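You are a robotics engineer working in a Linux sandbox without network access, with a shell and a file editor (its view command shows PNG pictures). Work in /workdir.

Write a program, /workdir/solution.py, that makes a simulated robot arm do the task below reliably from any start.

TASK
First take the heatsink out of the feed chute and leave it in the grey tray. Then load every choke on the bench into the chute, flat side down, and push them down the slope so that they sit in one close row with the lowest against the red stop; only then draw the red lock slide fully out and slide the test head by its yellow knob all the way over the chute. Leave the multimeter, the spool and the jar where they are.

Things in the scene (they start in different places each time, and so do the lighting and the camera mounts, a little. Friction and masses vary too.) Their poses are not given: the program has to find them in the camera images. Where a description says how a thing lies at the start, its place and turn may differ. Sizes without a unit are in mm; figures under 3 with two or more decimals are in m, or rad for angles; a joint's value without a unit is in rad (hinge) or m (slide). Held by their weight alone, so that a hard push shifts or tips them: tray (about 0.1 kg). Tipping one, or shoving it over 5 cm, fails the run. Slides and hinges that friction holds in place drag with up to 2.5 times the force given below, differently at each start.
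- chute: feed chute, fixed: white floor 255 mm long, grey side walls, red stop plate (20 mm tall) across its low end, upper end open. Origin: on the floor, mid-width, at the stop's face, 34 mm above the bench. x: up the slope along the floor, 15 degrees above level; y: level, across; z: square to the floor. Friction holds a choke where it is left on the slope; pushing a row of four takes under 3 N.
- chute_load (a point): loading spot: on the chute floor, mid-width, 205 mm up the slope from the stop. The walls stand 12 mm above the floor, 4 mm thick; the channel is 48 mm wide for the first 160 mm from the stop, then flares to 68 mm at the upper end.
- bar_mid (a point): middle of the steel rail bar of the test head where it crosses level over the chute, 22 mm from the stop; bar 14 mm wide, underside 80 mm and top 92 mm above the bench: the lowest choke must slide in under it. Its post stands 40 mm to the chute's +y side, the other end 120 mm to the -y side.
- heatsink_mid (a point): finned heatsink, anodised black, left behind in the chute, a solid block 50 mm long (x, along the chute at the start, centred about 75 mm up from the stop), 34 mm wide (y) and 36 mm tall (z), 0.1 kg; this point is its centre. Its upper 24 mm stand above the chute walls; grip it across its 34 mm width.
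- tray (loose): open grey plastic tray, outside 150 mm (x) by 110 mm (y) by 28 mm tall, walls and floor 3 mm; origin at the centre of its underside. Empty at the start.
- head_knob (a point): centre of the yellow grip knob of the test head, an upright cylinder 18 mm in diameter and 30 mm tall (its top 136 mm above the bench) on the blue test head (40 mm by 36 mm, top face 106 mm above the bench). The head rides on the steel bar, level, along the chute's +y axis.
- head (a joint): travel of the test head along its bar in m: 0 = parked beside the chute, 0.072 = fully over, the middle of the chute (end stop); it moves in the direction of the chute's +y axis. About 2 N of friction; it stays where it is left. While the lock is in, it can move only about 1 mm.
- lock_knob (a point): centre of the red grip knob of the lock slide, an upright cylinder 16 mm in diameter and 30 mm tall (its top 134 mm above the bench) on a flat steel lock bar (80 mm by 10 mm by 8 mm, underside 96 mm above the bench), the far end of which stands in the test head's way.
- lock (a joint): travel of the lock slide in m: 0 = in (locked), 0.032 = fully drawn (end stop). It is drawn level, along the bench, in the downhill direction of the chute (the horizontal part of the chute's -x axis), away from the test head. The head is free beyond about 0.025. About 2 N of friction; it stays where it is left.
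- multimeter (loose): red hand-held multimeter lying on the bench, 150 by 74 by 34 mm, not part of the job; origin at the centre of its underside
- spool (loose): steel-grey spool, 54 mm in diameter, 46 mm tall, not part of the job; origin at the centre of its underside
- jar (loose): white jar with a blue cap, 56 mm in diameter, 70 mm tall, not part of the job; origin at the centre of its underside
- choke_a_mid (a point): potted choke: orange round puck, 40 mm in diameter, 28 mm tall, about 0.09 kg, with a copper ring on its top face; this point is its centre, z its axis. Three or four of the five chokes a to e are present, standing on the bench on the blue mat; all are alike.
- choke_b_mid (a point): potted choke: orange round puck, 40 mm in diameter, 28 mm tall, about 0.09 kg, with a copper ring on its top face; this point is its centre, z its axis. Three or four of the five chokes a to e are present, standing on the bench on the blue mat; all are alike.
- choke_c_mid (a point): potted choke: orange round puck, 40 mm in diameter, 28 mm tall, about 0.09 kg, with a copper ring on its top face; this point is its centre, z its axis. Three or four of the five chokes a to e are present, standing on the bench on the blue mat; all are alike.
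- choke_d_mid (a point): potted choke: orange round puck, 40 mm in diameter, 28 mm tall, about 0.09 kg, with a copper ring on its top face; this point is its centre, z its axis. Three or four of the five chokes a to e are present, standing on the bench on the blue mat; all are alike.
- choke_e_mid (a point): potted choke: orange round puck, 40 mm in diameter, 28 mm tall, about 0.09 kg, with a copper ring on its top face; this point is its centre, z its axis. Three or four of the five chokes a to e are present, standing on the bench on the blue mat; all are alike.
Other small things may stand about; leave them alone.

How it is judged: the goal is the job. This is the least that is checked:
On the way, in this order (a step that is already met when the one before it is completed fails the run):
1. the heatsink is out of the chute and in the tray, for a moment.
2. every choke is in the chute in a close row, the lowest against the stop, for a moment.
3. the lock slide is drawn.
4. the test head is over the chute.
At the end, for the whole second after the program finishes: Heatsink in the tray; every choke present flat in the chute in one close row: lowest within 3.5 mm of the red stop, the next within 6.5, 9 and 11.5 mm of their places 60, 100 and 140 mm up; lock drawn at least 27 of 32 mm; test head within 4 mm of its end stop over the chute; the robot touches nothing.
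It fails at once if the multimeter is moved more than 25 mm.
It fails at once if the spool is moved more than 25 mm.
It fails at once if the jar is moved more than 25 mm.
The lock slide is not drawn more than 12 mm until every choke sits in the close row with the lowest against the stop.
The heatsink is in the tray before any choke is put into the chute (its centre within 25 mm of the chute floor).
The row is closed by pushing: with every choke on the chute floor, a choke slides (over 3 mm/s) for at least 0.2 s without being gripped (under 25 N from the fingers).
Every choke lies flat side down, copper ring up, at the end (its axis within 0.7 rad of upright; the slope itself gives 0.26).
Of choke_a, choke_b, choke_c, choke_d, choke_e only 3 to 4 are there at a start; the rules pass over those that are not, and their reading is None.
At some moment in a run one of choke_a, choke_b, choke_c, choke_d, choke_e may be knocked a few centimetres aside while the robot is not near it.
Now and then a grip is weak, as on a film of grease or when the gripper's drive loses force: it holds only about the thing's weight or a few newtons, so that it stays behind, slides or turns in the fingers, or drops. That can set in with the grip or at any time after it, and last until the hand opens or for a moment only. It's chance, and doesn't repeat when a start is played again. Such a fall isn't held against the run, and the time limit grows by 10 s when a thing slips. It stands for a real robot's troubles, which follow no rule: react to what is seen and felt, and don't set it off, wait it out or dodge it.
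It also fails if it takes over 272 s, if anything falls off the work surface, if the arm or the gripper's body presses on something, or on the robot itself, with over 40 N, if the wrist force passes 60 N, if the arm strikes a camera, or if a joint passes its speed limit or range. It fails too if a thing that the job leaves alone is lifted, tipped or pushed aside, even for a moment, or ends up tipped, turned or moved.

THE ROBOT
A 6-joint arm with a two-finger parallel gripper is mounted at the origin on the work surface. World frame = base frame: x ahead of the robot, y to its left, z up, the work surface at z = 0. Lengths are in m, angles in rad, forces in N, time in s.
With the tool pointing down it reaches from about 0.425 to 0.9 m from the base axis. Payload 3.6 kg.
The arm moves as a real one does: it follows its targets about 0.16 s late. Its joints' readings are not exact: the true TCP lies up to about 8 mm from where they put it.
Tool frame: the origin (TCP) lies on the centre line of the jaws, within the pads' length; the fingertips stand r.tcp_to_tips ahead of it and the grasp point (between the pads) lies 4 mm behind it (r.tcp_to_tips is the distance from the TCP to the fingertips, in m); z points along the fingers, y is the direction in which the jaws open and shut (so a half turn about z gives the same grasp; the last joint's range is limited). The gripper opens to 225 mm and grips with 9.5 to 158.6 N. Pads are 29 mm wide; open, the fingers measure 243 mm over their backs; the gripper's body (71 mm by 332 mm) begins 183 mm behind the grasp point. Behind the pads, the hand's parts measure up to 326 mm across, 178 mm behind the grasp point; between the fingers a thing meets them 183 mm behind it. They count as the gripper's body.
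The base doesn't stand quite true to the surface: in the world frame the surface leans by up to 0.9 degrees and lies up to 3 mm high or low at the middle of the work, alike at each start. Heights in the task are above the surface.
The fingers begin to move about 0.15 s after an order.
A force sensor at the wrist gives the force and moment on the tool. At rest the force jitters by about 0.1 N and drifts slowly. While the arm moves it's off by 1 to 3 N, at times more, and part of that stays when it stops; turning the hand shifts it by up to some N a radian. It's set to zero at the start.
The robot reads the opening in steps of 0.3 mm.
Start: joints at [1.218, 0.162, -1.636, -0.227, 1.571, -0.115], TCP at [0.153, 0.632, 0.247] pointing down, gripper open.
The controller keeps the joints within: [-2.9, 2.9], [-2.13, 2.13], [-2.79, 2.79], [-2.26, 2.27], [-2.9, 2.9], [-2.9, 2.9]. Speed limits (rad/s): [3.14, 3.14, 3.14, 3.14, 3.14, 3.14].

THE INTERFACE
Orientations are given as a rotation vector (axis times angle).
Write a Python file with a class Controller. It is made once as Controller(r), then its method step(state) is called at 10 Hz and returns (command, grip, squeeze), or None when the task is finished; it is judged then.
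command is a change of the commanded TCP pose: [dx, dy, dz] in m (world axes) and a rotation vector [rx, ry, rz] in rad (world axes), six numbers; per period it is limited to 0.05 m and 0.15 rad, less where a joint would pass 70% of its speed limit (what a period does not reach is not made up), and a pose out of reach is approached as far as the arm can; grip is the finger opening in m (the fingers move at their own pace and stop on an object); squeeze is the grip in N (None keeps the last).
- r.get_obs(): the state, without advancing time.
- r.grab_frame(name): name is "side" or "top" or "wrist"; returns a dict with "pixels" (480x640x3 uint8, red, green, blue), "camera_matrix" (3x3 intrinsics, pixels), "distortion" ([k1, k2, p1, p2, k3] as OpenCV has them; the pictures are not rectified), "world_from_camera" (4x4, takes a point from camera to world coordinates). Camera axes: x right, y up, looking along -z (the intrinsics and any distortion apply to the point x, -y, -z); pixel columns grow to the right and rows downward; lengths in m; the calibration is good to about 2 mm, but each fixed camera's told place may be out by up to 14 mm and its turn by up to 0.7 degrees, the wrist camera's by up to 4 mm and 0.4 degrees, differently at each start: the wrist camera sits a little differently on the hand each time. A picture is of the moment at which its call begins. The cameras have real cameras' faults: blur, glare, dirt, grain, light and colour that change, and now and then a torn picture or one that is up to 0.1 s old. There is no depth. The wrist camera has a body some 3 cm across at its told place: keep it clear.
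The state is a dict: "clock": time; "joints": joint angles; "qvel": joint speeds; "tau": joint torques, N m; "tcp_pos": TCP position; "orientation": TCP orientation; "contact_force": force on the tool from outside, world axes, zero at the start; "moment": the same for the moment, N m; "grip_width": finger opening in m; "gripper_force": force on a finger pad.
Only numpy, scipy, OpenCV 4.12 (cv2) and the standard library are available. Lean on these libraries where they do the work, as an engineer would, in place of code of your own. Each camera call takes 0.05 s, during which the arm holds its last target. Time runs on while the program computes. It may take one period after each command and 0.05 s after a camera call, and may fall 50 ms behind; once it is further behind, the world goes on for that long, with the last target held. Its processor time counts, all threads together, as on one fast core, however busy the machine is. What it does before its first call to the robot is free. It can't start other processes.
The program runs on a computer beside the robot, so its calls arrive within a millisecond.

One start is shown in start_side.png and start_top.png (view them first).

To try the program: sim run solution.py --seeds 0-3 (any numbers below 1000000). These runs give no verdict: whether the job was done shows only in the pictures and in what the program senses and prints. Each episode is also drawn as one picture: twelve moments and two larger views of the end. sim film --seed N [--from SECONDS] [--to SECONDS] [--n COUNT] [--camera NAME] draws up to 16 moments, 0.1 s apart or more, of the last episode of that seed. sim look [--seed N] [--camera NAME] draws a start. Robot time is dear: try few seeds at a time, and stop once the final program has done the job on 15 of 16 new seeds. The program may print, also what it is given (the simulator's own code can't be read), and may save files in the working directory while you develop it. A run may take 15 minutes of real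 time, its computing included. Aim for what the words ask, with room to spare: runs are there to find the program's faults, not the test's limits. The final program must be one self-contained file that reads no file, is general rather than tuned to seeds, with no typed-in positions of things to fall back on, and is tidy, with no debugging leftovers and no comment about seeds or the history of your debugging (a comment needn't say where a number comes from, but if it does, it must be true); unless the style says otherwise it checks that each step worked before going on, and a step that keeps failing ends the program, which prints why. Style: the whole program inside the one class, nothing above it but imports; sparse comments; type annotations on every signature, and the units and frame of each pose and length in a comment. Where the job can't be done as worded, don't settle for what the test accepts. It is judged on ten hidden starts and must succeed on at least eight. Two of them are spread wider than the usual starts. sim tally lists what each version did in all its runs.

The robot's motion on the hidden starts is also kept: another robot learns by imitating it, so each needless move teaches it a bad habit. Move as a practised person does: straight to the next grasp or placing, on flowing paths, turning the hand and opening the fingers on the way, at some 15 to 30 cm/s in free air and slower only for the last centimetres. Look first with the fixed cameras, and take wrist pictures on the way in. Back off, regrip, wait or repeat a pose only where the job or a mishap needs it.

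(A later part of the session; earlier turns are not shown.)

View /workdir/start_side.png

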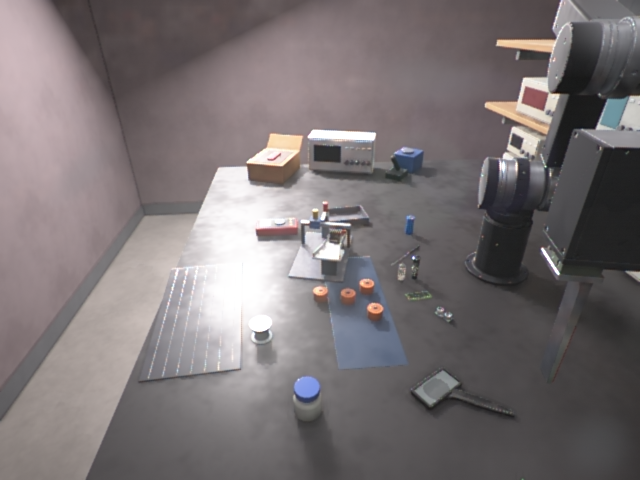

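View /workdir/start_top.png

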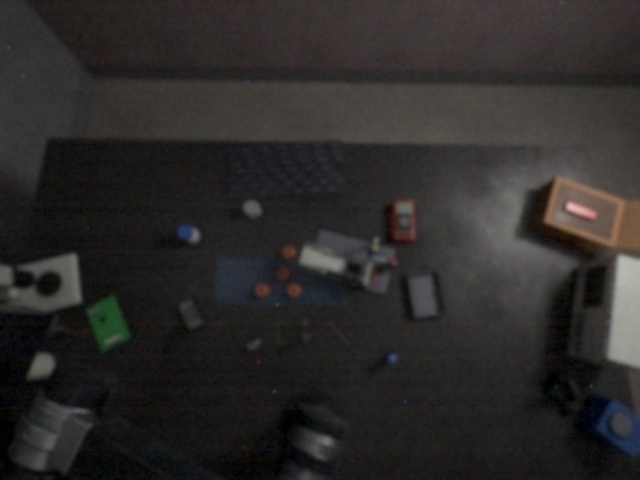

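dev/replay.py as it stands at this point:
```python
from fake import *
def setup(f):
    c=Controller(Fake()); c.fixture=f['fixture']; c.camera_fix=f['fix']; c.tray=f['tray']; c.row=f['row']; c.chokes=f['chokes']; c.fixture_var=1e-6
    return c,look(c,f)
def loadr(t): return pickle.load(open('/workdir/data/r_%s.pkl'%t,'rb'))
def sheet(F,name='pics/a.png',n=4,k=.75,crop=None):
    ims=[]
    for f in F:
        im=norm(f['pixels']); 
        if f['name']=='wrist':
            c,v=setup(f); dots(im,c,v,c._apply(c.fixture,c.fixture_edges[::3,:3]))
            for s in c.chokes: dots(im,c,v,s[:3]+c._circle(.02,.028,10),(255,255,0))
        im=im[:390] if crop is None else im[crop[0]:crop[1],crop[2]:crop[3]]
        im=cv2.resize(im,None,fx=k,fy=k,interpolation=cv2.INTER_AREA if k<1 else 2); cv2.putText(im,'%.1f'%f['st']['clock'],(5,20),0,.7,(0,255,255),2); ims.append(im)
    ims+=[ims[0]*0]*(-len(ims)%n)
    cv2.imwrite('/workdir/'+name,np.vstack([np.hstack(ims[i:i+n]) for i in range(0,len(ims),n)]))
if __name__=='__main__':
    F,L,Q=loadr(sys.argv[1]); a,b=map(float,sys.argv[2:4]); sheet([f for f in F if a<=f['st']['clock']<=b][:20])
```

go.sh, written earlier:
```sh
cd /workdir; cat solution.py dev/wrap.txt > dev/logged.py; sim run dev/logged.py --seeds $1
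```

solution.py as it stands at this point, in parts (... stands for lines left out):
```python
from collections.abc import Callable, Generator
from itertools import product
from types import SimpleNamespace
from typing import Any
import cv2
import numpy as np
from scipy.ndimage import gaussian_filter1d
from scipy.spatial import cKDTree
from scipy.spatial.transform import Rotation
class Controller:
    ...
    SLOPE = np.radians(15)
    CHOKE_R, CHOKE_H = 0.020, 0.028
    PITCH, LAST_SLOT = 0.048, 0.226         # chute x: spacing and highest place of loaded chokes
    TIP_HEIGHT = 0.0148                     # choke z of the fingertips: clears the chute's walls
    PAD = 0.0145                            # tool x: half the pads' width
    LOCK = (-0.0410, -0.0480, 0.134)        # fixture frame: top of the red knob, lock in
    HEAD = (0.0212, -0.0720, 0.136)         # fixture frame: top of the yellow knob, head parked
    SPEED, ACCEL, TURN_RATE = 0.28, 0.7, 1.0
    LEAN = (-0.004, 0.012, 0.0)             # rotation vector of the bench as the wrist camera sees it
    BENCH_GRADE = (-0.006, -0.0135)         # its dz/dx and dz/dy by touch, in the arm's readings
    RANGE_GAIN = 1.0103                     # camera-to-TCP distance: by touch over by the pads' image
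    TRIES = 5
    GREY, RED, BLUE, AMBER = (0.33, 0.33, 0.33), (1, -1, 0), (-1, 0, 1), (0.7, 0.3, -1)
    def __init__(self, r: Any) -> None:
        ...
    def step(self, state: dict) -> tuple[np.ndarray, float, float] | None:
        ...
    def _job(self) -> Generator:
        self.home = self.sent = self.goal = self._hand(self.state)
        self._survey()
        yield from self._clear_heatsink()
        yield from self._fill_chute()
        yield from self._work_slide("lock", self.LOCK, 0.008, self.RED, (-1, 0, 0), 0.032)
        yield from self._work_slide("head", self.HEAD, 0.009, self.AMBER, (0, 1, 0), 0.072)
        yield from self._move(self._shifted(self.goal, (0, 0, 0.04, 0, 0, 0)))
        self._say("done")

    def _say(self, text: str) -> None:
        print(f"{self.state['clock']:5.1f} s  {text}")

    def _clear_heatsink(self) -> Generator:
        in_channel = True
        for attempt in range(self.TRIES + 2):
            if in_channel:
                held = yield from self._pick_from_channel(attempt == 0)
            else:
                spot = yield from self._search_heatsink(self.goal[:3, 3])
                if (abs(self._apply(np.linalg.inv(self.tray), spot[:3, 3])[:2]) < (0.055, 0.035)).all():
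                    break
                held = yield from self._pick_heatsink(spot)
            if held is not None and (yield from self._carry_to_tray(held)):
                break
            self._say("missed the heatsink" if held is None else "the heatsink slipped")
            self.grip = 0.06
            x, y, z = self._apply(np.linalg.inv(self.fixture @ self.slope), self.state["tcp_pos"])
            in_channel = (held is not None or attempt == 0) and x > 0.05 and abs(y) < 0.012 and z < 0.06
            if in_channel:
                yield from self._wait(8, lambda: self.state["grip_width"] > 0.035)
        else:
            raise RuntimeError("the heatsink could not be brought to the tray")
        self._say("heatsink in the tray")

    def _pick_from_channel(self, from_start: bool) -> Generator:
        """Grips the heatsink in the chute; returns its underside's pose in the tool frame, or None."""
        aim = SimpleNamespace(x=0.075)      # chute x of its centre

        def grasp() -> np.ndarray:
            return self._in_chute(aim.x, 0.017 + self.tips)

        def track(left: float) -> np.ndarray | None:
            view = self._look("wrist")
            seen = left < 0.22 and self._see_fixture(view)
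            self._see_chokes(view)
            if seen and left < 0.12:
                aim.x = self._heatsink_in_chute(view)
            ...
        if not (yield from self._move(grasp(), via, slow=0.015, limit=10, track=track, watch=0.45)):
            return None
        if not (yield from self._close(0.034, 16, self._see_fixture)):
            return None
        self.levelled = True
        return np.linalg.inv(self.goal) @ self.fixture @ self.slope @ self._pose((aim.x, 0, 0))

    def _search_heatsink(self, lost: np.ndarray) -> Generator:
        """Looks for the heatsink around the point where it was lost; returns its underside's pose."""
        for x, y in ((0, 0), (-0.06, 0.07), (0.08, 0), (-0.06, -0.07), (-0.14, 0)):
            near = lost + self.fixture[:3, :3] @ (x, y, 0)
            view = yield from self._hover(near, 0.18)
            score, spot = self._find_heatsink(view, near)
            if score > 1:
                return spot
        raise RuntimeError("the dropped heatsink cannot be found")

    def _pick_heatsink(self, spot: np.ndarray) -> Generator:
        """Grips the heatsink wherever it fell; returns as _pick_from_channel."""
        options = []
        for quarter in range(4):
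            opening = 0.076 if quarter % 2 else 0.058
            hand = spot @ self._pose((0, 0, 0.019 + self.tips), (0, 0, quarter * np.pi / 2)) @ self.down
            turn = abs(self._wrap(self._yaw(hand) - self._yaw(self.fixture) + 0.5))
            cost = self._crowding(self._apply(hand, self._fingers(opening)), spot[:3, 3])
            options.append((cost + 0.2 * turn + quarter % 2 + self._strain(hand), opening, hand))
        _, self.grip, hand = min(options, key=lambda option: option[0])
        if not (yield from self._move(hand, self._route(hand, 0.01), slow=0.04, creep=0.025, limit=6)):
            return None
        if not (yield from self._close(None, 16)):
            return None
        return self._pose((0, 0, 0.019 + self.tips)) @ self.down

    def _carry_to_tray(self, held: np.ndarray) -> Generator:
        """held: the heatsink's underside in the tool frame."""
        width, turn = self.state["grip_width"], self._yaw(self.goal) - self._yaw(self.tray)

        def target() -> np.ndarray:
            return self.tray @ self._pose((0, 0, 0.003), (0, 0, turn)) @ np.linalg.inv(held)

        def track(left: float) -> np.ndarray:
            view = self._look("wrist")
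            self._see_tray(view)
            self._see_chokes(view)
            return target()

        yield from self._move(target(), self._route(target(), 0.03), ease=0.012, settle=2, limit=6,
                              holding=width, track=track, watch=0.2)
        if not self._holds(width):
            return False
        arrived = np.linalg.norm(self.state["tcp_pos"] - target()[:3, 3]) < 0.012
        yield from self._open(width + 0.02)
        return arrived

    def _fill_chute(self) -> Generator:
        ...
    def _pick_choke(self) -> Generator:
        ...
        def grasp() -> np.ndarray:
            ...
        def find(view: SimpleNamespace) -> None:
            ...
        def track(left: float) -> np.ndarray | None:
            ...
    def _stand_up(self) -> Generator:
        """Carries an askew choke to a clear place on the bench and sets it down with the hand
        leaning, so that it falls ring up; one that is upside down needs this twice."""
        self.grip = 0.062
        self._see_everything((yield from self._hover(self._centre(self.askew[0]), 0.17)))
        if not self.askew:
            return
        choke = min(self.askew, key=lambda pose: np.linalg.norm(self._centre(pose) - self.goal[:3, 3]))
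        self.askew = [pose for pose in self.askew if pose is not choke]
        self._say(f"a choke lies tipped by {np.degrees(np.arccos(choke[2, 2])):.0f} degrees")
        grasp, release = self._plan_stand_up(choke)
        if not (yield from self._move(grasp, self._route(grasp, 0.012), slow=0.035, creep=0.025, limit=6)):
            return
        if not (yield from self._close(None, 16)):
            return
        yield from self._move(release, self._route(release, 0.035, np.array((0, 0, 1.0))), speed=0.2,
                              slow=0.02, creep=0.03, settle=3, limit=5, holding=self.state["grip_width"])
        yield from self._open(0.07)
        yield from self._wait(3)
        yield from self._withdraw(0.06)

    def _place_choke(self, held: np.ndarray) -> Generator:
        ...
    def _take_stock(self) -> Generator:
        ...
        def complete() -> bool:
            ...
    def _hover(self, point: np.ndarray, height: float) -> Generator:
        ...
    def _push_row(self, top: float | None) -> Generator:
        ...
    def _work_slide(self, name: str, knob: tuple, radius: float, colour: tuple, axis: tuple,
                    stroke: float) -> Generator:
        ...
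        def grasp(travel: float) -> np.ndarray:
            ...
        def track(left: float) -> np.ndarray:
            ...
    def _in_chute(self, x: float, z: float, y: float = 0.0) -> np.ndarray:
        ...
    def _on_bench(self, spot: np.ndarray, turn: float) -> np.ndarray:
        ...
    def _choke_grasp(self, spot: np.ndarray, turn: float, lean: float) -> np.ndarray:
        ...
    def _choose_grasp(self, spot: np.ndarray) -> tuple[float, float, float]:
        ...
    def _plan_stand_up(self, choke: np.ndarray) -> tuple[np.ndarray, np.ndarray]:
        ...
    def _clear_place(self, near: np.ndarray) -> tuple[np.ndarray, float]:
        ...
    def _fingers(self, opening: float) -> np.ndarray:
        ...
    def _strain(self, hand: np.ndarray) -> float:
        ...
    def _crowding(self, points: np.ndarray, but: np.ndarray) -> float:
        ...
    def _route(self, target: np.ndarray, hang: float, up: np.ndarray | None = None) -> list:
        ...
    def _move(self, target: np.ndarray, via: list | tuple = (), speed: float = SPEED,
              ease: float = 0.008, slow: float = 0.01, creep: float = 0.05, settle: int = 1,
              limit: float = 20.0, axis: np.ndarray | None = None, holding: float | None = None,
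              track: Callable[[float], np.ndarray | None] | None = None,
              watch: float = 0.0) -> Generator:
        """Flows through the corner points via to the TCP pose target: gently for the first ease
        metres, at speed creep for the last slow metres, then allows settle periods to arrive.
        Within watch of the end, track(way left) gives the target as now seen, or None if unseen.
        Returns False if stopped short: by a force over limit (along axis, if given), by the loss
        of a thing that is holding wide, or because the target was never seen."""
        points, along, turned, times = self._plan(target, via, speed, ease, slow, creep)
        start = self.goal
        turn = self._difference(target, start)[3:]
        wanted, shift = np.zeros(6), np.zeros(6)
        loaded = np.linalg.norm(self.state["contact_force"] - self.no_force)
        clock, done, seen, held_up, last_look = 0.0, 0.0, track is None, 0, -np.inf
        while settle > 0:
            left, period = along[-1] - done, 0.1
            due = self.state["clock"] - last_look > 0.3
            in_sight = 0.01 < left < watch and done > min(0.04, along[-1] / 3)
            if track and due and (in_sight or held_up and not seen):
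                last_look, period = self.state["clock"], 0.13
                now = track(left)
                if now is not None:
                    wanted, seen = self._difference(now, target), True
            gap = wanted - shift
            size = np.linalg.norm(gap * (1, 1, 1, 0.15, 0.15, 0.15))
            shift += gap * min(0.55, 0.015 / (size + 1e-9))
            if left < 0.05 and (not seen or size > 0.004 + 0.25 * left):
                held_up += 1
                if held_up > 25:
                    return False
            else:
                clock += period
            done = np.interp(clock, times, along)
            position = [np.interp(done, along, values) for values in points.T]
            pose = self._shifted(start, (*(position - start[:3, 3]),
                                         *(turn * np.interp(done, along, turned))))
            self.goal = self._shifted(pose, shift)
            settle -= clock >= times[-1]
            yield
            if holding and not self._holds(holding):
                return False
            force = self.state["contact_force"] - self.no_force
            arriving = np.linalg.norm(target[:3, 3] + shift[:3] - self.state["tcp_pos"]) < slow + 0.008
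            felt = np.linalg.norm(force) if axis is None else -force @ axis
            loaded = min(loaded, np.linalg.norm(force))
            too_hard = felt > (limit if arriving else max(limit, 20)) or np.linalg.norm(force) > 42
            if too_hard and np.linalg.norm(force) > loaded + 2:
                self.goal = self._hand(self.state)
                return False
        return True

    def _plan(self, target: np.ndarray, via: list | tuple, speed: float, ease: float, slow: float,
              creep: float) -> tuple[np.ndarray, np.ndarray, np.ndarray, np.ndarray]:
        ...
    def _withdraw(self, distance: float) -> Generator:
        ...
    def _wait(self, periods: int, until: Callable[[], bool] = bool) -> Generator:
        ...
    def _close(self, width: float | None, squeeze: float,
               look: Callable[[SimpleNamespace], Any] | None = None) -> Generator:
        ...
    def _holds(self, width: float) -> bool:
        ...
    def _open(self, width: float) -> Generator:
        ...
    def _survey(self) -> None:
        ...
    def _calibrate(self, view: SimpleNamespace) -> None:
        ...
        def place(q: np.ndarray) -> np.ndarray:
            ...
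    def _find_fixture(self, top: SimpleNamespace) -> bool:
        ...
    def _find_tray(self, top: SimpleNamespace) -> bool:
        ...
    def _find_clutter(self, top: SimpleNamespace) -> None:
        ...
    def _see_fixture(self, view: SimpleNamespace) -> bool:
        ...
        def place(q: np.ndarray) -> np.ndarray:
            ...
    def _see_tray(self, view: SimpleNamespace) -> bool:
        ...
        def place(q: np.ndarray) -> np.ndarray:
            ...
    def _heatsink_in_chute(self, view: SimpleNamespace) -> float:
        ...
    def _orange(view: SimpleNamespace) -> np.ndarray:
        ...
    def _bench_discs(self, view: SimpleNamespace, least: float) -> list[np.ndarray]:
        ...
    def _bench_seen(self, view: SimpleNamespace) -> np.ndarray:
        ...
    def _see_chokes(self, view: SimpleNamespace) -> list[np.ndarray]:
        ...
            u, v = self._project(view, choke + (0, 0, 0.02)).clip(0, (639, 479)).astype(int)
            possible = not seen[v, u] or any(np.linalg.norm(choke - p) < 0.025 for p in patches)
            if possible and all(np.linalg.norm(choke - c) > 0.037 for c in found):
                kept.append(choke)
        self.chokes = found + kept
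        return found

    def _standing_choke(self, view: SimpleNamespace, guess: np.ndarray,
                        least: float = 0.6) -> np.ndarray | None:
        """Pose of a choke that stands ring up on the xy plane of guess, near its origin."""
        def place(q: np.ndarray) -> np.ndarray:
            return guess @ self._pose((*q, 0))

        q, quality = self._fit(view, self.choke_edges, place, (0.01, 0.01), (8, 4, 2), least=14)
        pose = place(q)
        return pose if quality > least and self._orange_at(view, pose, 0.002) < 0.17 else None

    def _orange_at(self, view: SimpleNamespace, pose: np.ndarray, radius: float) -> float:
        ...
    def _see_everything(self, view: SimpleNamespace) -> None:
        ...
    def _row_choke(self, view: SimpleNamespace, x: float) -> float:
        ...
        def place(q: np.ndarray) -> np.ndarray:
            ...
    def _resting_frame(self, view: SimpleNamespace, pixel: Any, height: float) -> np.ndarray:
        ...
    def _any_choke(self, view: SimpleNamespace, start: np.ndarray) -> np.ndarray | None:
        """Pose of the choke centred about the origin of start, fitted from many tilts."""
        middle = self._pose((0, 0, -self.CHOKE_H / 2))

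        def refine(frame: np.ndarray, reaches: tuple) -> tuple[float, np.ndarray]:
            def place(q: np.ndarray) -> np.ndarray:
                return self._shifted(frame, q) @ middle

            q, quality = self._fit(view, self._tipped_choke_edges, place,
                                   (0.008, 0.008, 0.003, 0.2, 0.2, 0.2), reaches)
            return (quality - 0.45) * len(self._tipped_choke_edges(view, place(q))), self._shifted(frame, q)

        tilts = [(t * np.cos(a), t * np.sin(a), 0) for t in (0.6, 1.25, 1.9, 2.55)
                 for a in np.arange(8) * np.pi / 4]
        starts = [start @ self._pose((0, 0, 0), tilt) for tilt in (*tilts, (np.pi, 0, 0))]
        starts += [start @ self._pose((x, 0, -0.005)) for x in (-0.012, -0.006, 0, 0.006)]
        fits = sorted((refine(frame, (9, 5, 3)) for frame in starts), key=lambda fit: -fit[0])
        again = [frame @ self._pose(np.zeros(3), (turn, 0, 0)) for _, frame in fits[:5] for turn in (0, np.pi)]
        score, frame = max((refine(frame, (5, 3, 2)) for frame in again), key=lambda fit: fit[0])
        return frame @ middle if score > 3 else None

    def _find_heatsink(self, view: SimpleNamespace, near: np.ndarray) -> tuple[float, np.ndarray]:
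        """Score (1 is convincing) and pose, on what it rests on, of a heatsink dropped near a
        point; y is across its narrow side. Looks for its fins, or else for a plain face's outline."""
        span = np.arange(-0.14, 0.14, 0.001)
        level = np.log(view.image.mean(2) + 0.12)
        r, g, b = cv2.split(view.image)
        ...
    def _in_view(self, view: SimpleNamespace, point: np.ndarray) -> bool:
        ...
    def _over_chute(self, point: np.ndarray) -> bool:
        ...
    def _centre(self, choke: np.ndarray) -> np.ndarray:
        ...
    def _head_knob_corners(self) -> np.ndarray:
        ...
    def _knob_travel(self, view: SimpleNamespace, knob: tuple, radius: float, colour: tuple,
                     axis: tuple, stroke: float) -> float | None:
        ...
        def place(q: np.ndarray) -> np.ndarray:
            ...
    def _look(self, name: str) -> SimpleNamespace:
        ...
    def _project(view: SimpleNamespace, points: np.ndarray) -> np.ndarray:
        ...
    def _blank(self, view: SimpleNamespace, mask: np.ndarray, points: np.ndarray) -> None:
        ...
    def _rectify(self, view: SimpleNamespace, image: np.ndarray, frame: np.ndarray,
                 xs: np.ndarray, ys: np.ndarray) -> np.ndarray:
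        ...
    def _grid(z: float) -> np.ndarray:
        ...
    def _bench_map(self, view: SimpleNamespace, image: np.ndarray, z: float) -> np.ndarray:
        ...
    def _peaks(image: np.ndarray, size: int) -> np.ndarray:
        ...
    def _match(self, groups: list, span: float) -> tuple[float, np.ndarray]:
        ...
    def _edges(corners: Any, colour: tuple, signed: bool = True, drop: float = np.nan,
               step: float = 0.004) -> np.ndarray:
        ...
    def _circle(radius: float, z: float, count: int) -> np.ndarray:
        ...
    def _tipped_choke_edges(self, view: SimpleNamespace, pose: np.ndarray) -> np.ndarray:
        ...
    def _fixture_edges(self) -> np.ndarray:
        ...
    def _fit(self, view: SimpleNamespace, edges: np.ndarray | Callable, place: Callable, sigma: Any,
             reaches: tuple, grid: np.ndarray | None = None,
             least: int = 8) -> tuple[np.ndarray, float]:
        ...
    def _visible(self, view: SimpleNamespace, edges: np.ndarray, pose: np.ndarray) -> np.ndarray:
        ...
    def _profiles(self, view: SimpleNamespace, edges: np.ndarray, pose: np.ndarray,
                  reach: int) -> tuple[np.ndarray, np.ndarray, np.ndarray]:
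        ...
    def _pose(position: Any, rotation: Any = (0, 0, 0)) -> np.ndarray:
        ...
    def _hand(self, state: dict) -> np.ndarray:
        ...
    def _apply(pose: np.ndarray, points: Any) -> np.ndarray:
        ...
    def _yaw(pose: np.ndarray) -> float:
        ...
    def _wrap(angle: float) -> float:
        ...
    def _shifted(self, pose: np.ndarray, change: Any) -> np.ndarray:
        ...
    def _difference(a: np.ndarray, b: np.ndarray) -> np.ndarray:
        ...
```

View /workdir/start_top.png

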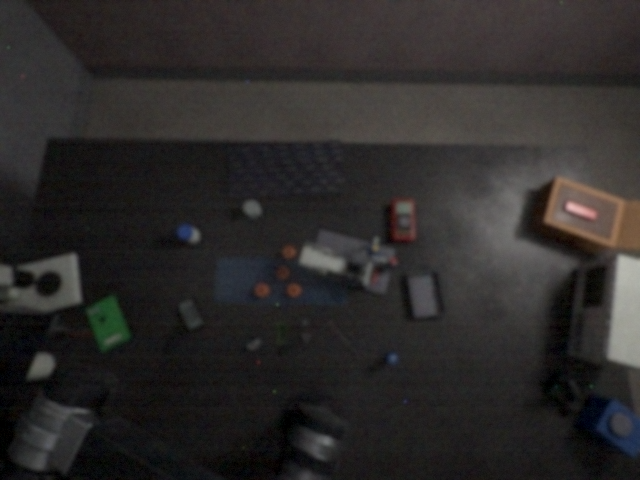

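```bash
cd /workdir; sed -i 's/len(e),\*r/0 if callable(e) else len(e),*r/' dev/wrap.txt; bash dev/go.sh 29-29; bash dev/go.sh 6-6; bash dev/go.sh 13-13
```

```bash
cd /workdir/dev; python3 replay.py 224211434 5 40; cp ../pics/a.png ../pics/b.png; python3 replay.py 224233163 4 30
```

```text
seed 29: ran (39.65 s, 0.15 s of it while the program computed)
  peaks (forces smoothed over 0.04 s; joint_speed as a share of its limit): {'wrist_N': 28.98, 'joint_speed': 0.35}
  printed:
      0.0 s  found the chute, the tray and 3 chokes
      7.9 s  heatsink in the tray
     15.2 s  choke 1 of 3 in the chute
     20.4 s  choke 2 of 3 in the chute
     27.1 s  choke 3 of 3 in the chute
     30.8 s  row closed at [131.8  -0.3  18.5]
     34.2 s  lock at its end stop at [-74.1 -48.1 120.9]
     37.6 s  head at its end stop at [ 22.2   0.9 123.4]
     38.4 s  done
    log 224318014
seed 29 drawn, picture: /workdir/pics/film_44_29.png
1 run
seed 6: ran (46.79 s, 0.14 s of it while the program computed)
  peaks (forces smoothed over 0.04 s; joint_speed as a share of its limit): {'wrist_N': 25.93, 'joint_speed': 0.36}
  printed:
      0.0 s  found the chute, the tray and 4 chokes
      7.9 s  heatsink in the tray
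     14.3 s  choke 1 of 4 in the chute
     20.6 s  choke 2 of 4 in the chute
     27.3 s  choke 3 of 4 in the chute
     34.4 s  choke 4 of 4 in the chute
     37.7 s  row closed at [172.   -0.3  18.6]
     41.2 s  lock at its end stop at [-74.4 -48.  121. ]
     44.8 s  head at its end stop at [ 22.4   1.  121.5]
     45.5 s  done
    log 224362721
seed 6 drawn, picture: /workdir/pics/film_45_6.png
1 run
seed 13: ran (40.18 s, 0.13 s of it while the program computed)
  peaks (forces smoothed over 0.04 s; joint_speed as a share of its limit): {'wrist_N': 27.31, 'joint_speed': 0.33}
  printed:
      0.0 s  found the chute, the tray and 4 chokes
      7.7 s  heatsink in the tray
     12.2 s  choke 1 of 4 in the chute
     16.7 s  choke 2 of 4 in the chute
     22.1 s  choke 3 of 4 in the chute
     27.5 s  choke 4 of 4 in the chute
     31.0 s  row closed at [172.3  -0.2  20.3]
     34.6 s  lock at its end stop at [-75.9 -48.7 119.1]
     38.2 s  head at its end stop at [2.140e+01 1.000e-01 1.228e+02]
     38.9 s  done
    log 224411461
seed 13 drawn, picture: /workdir/pics/film_46_13.png
1 run
```

View /workdir/pics/film_44_29.png

View /workdir/pics/b.png

View /workdir/pics/a.png

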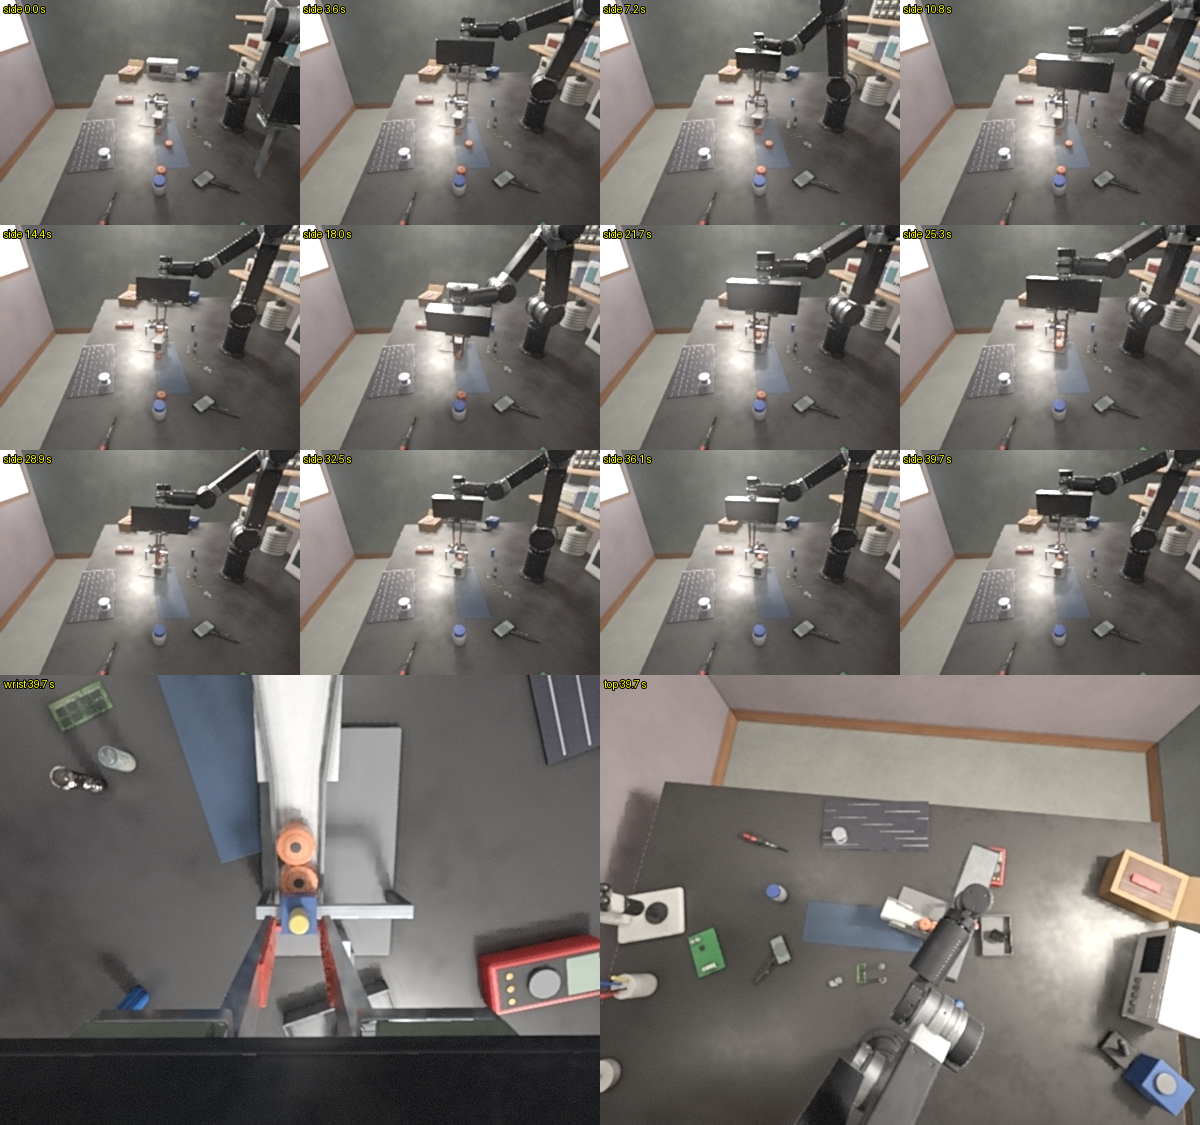

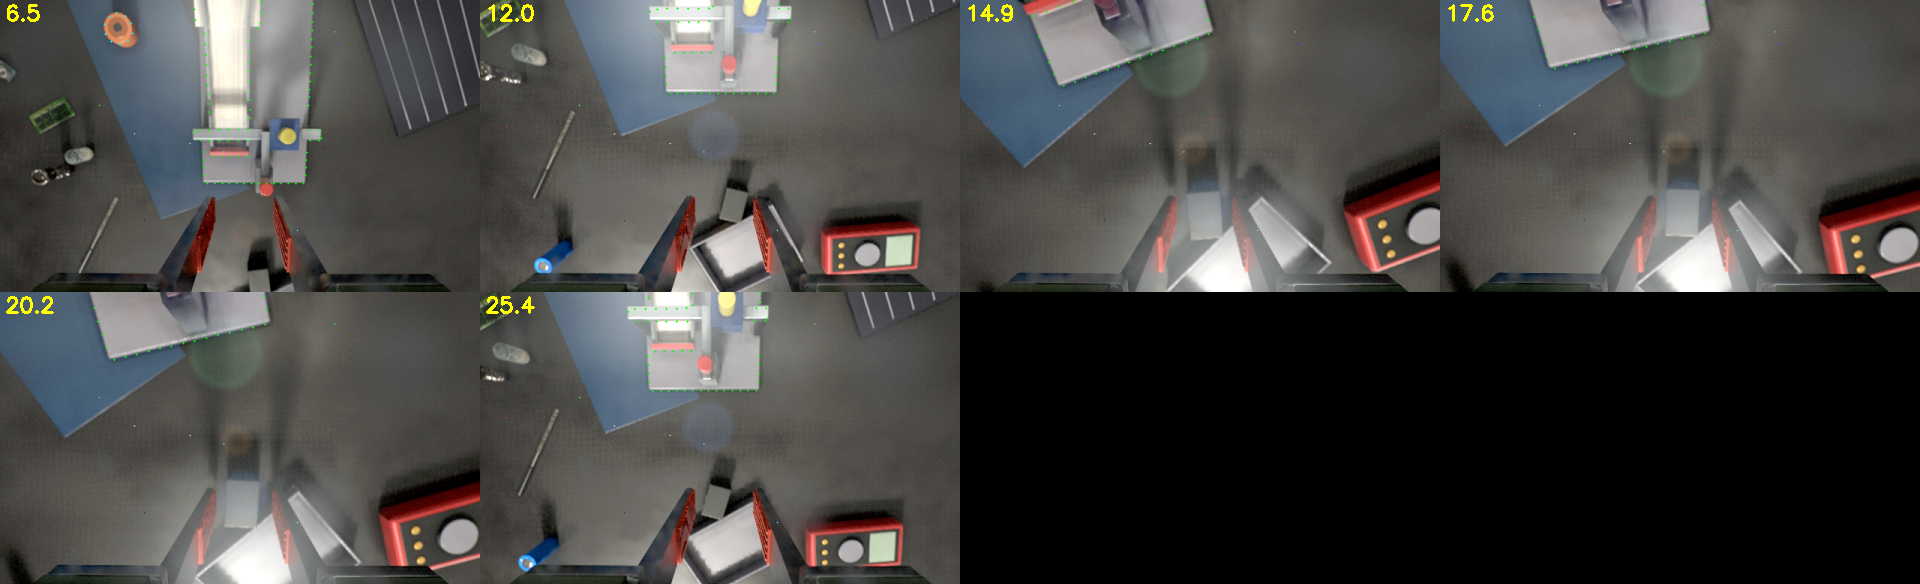

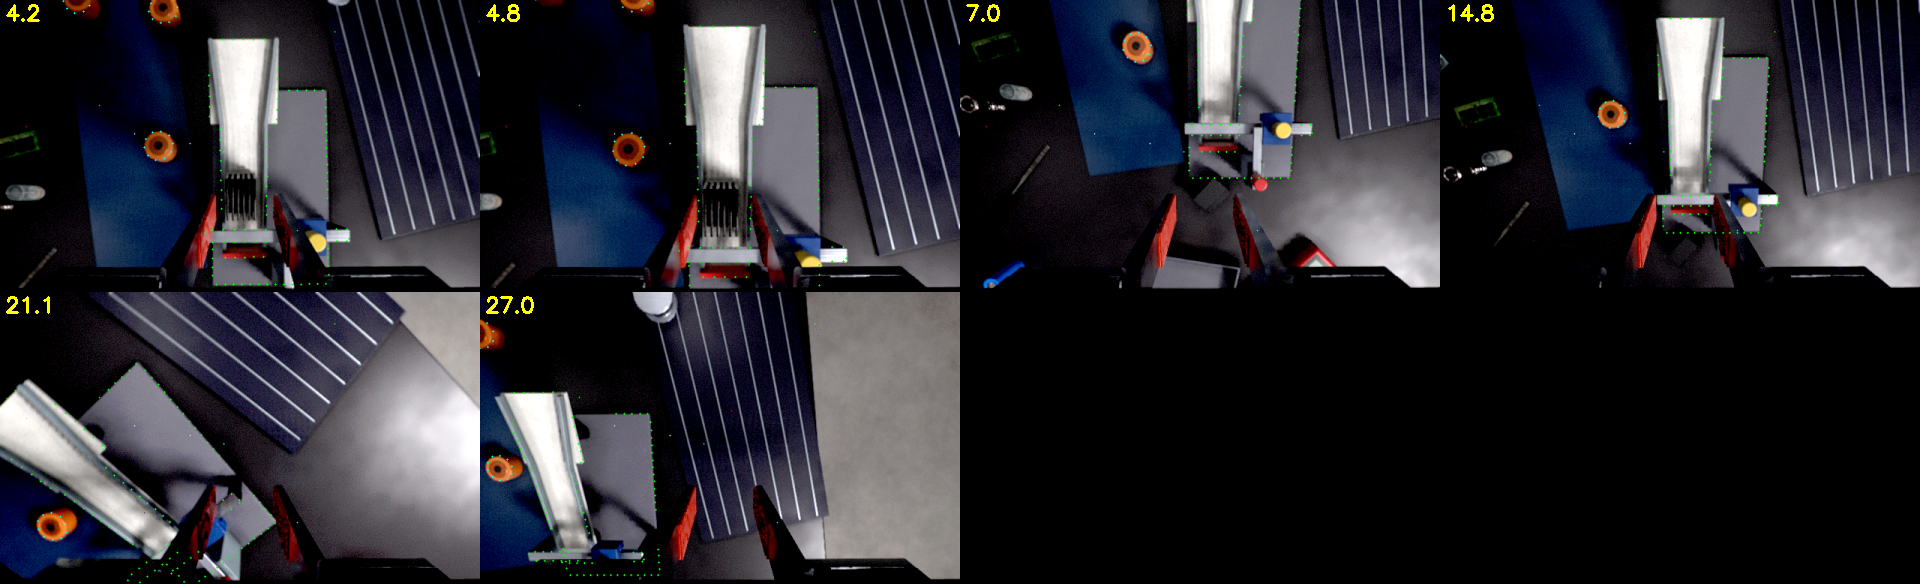

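```bash
cd /workdir; cp solution.py dev/v2.py; cat > dev/ed.py <<'EOF'
import re
s=open('/workdir/solution.py').read()
def rep(a,b,n=1):
    global s
    assert s.count(a)>=1,a
    assert n!=1 or s.count(a)==1,a
    s=s.replace(a,b)
def fun(name,new):
    global s
    m=re.search(r'    def %s\(.*?(?=\n\n    (def |@|# ----))'%name,s,re.S); assert m,name
    s=s[:m.start()]+new.strip('\n')+s[m.end():]
def save(): open('/workdir/solution.py','w').write(s)
EOF
cat > /tmp/e1.py <<'EOF'
import sys; sys.path.insert(0,'/workdir/dev')
from ed import *
fun('_clear_heatsink','''
    def _clear_heatsink(self) -> Generator:
        lost, tried = None, []              # where it left the fingers; where it was not to be had
        for attempt in range(self.TRIES + 2):
            if lost is None:
                held = yield from self._pick_from_channel(attempt == 0)
            else:
                spot = yield from self._search_heatsink(lost, tried)
                if (abs(self._apply(np.linalg.inv(self.tray), spot[:3, 3])[:2]) < (0.06, 0.04)).all():
                    break
                held = yield from self._pick_heatsink(spot)
            if held is not None and (yield from self._carry_to_tray(held)):
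                break
            self._say("missed the heatsink" if held is None else "the heatsink slipped")
            self.grip = 0.06
            here = self.state["tcp_pos"]
            if held is None:
                yield from self._withdraw(0.05)
                if lost is not None:
                    tried.append(spot[:3, 3])
                elif attempt:
                    lost = here
            else:
                x, y, z = self._apply(np.linalg.inv(self.fixture @ self.slope), here)
                lost, tried = None if x > 0.05 and abs(y) < 0.012 and z < 0.06 else here, []
                yield from self._wait(8, lambda: self.state["grip_width"] > 0.035)
        else:
            raise RuntimeError("the heatsink could not be brought to the tray")
        self._say("heatsink in the tray")
''')
fun('_search_heatsink','''
    def _search_heatsink(self, lost: np.ndarray, tried: list) -> Generator:
        """Looks for the heatsink around the point where it was lost; returns its underside's pose."""
        for x, y in ((-0.05, 0), (-0.06, 0.08), (0.08, 0), (-0.06, -0.08), (-0.16, 0)):
            near = lost + self.fixture[:3, :3] @ (x, y, 0)
            for _ in range(2):
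                view = yield from self._hover(near, 0.17)
                self._see_tray(view)
                score, spot = self._find_heatsink(view, near, tried)
                if score < 1:
                    break
                if np.linalg.norm((spot[:3, 3] - near)[:2]) < 0.045:
                    return spot
                near = spot[:3, 3]
        raise RuntimeError("the dropped heatsink cannot be found")
''')
fun('_pick_heatsink','''
    def _pick_heatsink(self, spot: np.ndarray) -> Generator:
        """Grips the heatsink wherever it fell; returns as _pick_from_channel."""
        options = []
        for quarter, shift, lean in product(range(4), (0, 0.008, -0.008, 0.016, -0.016), (0, 0.35, -0.35)):
            opening = 0.07 if quarter % 2 else 0.054
            hand = (spot @ self._pose((0, 0, 0.018 + self.PAD * abs(lean)), (0, 0, quarter * np.pi / 2))
                    @ self._pose((shift, 0, 0), (0, lean, 0)) @ self._pose((0, 0, self.tips)) @ self.down)
            turn = abs(self._wrap(self._yaw(hand) - self._yaw(self.fixture) + 0.5))
            cost = self._crowding(self._apply(hand, self._fingers(opening)), spot[:3, 3]) + self._strain(hand)
            options.append((cost + 0.2 * turn + quarter % 2 + 100 * abs(shift) + 6 * abs(lean), opening, hand))
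        _, self.grip, hand = min(options, key=lambda option: option[0])
        if not (yield from self._feel_way(hand)) or not (yield from self._close(None, 16)):
            return None
        return np.linalg.inv(hand) @ spot

    def _feel_way(self, grasp: np.ndarray) -> Generator:
        """Goes to a TCP pose at a fallen thing, slowly enough to stop if a finger lands on it."""
        return (yield from self._move(grasp, self._route(grasp, 0.012), slow=0.035, creep=0.018, limit=6))
''')
rep('''        width, turn = self.state["grip_width"], self._yaw(self.goal) - self._yaw(self.tray)
''','''        width, turn = self.state["grip_width"], self._yaw(self.goal @ held) - self._yaw(self.tray)
''')
rep('''        if not (yield from self._move(grasp, self._route(grasp, 0.012), slow=0.035, creep=0.025, limit=6)):
            return
        if not (yield from self._close(None, 16)):
            return
''','''        if not (yield from self._feel_way(grasp)) or not (yield from self._close(None, 16)):
            yield from self._withdraw(0.06)
            return
''')
rep('''            if too_hard and np.linalg.norm(force) > loaded + 2:
''','''            pressing = force @ (self.goal[:3, 3] - self.state["tcp_pos"]) < 0
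            if too_hard and pressing and np.linalg.norm(force) > loaded + 2:
''')
fun('_find_heatsink','''
    def _find_heatsink(self, view: SimpleNamespace, near: np.ndarray,
                       tried: list) -> tuple[float, np.ndarray]:
        """Score (1 is convincing) and pose, on what it rests on, of a heatsink dropped near a
        point; y is across its narrow side. Looks for its fins, or else for a plain face's outline."""
        span = np.arange(-0.14, 0.14, 0.001)
        level = np.log(view.image.mean(2) + 0.12)
        r, g, b = cv2.split(view.image)
        usable = view.free * (abs(r - b) < 0.08 + 0.4 * np.maximum(r, b))
        for low, high in (((0.012, -0.12, 0.08), (0.03, 0.046, 0.092)),
                          ((-0.052, -0.092, 0.09), (0.042, -0.04, 0.136))):
            self._blank(view, usable, self._apply(self.fixture, list(product(*zip(low, high)))))
        for point in tried[1:]:
            self._blank(view, usable, point + self._circle(0.015, 0.04, 8))
        usable = cv2.erode(usable, np.ones((5, 5), np.uint8)).astype(np.float32)
        wave = np.exp(2j * np.pi * span / 0.0062)[:, None]
        best = (0.0, self._on_bench(near, 0))
        for turn in np.radians(np.arange(-90, 90, 6)):
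            frame = self._on_bench(near, turn) @ self._pose((0, 0, 0.04))
            flat, valid = (self._rectify(view, image, frame, span, span) for image in (level, usable))
            dx, dy = (cv2.Sobel(flat, cv2.CV_32F, k, 1 - k, scale=0.25) * (valid > 0.9) for k in (1, 0))
            score = np.hypot(*(cv2.blur(dy * part, (36, 31)) for part in (wave.real, wave.imag))) / 0.05
            for half in (25, 18):           # mm: lying, or standing on end
                score = np.maximum(score, self._outline(dx, dy, half) * (cv2.blur(flat, (21, 19)) < -0.35))
            score *= cv2.blur(valid, (31, 29)) > 0.9
            row, column = np.unravel_index(score.argmax(), score.shape)
            if score[row, column] > best[0]:
                best = (score[row, column], frame @ self._pose((span[column], span[row], 0)))
        score, top = best
        turn = self._yaw(top) - self._yaw(self.fixture)
        rest = self._resting_frame(view, self._project(view, top[:3, 3]), 0.03)
        if not self._over_chute(rest[:3, 3]):
            return score, self._on_bench(top[:3, 3], turn)
        return score, rest @ self._pose((0, 0, -0.03), (0, 0, turn))

    @staticmethod
    def _outline(dx: np.ndarray, dy: np.ndarray, half: int) -> np.ndarray:
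        """Score for a plain rectangle of 2 half by 34 pixels about each pixel, from the gradients."""
        ends, sides = (cv2.dilate(abs(cv2.blur(d.clip(-0.15, 0.15), size)), np.ones((3, 3)))
                       for d, size in ((dx, (1, 29)), (dy, (2 * half - 7, 1))))
        edges = [np.roll(ends, k, 1) for k in (-half, half)] + [np.roll(sides, k, 0) for k in (-17, 17)]
        inside = np.hypot(*(cv2.blur(abs(cv2.blur(d, (7, 7))), (2 * half - 16, 19)) for d in (dx, dy)))
        return (np.min(edges, 0) - 0.5 * inside) / 0.035
''')
rep('''        return frame @ middle if score > 3 else None
''','''        if score < 3:
            return None
        pose, flipped = frame @ middle, frame @ self.down @ middle
        facing = flipped[:3, 2] @ (view.camera - frame)[:3, 3] > 0.8 * np.linalg.norm((view.camera - frame)[:3, 3])
        holed = self._orange_at(view, flipped, 0.002) < 0.5 * self._orange_at(view, flipped, 0.013)
        return flipped if facing and holed else pose
''')
rep('''    def _standing_choke(self, view: SimpleNamespace, guess: np.ndarray,
                        least: float = 0.6) -> np.ndarray | None:''','''    def _standing_choke(self, view: SimpleNamespace, guess: np.ndarray) -> np.ndarray | None:''')
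rep('quality > least and self._orange_at','quality > 0.6 and self._orange_at')
save()
EOF
python3 /tmp/e1.py
cat > dev/a.py <<'EOF'
from replay import *
G=pickle.load(open('../data/drops.pkl','rb'))
F=[g[0] for g in G]+[f for t in('224211374','224211402','224211424','224211434','224233163','224243224') for f in loadr(t)[0] if 'tag' in f]
ims=[]
for f in F:
    c,v=setup(f); t=time.time(); sc,p=c._find_heatsink(v,f['st']['tcp_pos']+f['fixture'][:3,0]*.01,[]); print(round(sc,2),round(time.time()-t,2),c._see_tray(v))
    im=norm(f['pixels']); dots(im,c,v,c._apply(p,[(x,y,.036) for x in np.linspace(-.025,.025,6) for y in(-.017,.017)])); im=im[40:390,130:510].copy(); cv2.putText(im,'%.1f'%sc,(5,20),0,.7,(0,255,255),2); ims.append(im)
ims+=[ims[0]*0]*(-len(ims)%5)
cv2.imwrite('../pics/a.png',np.vstack([np.hstack(ims[i:i+5]) for i in range(0,len(ims),5)]))
EOF
cd dev; python3 a.py
```

View /workdir/pics/a.png

```text
5.04 0.42 True
3.2 0.43 True
1.77 0.41 True
2.58 0.41 True
3.73 0.41 False
6.04 0.4 False
1.61 0.42 True
5.58 0.4 True
3.26 0.4 True
3.26 0.44 True
3.15 0.47 False
2.35 0.47 False
4.01 0.44 True
2.32 0.47 True
2.38 0.45 True
2.47 0.43 True
3.72 0.45 True
2.16 0.37 False
1.6 0.43 False
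4.26 0.53 False
3.3 0.36 False
4.43 0.46 False
2.19 0.33 False
5.11 0.42 True
```

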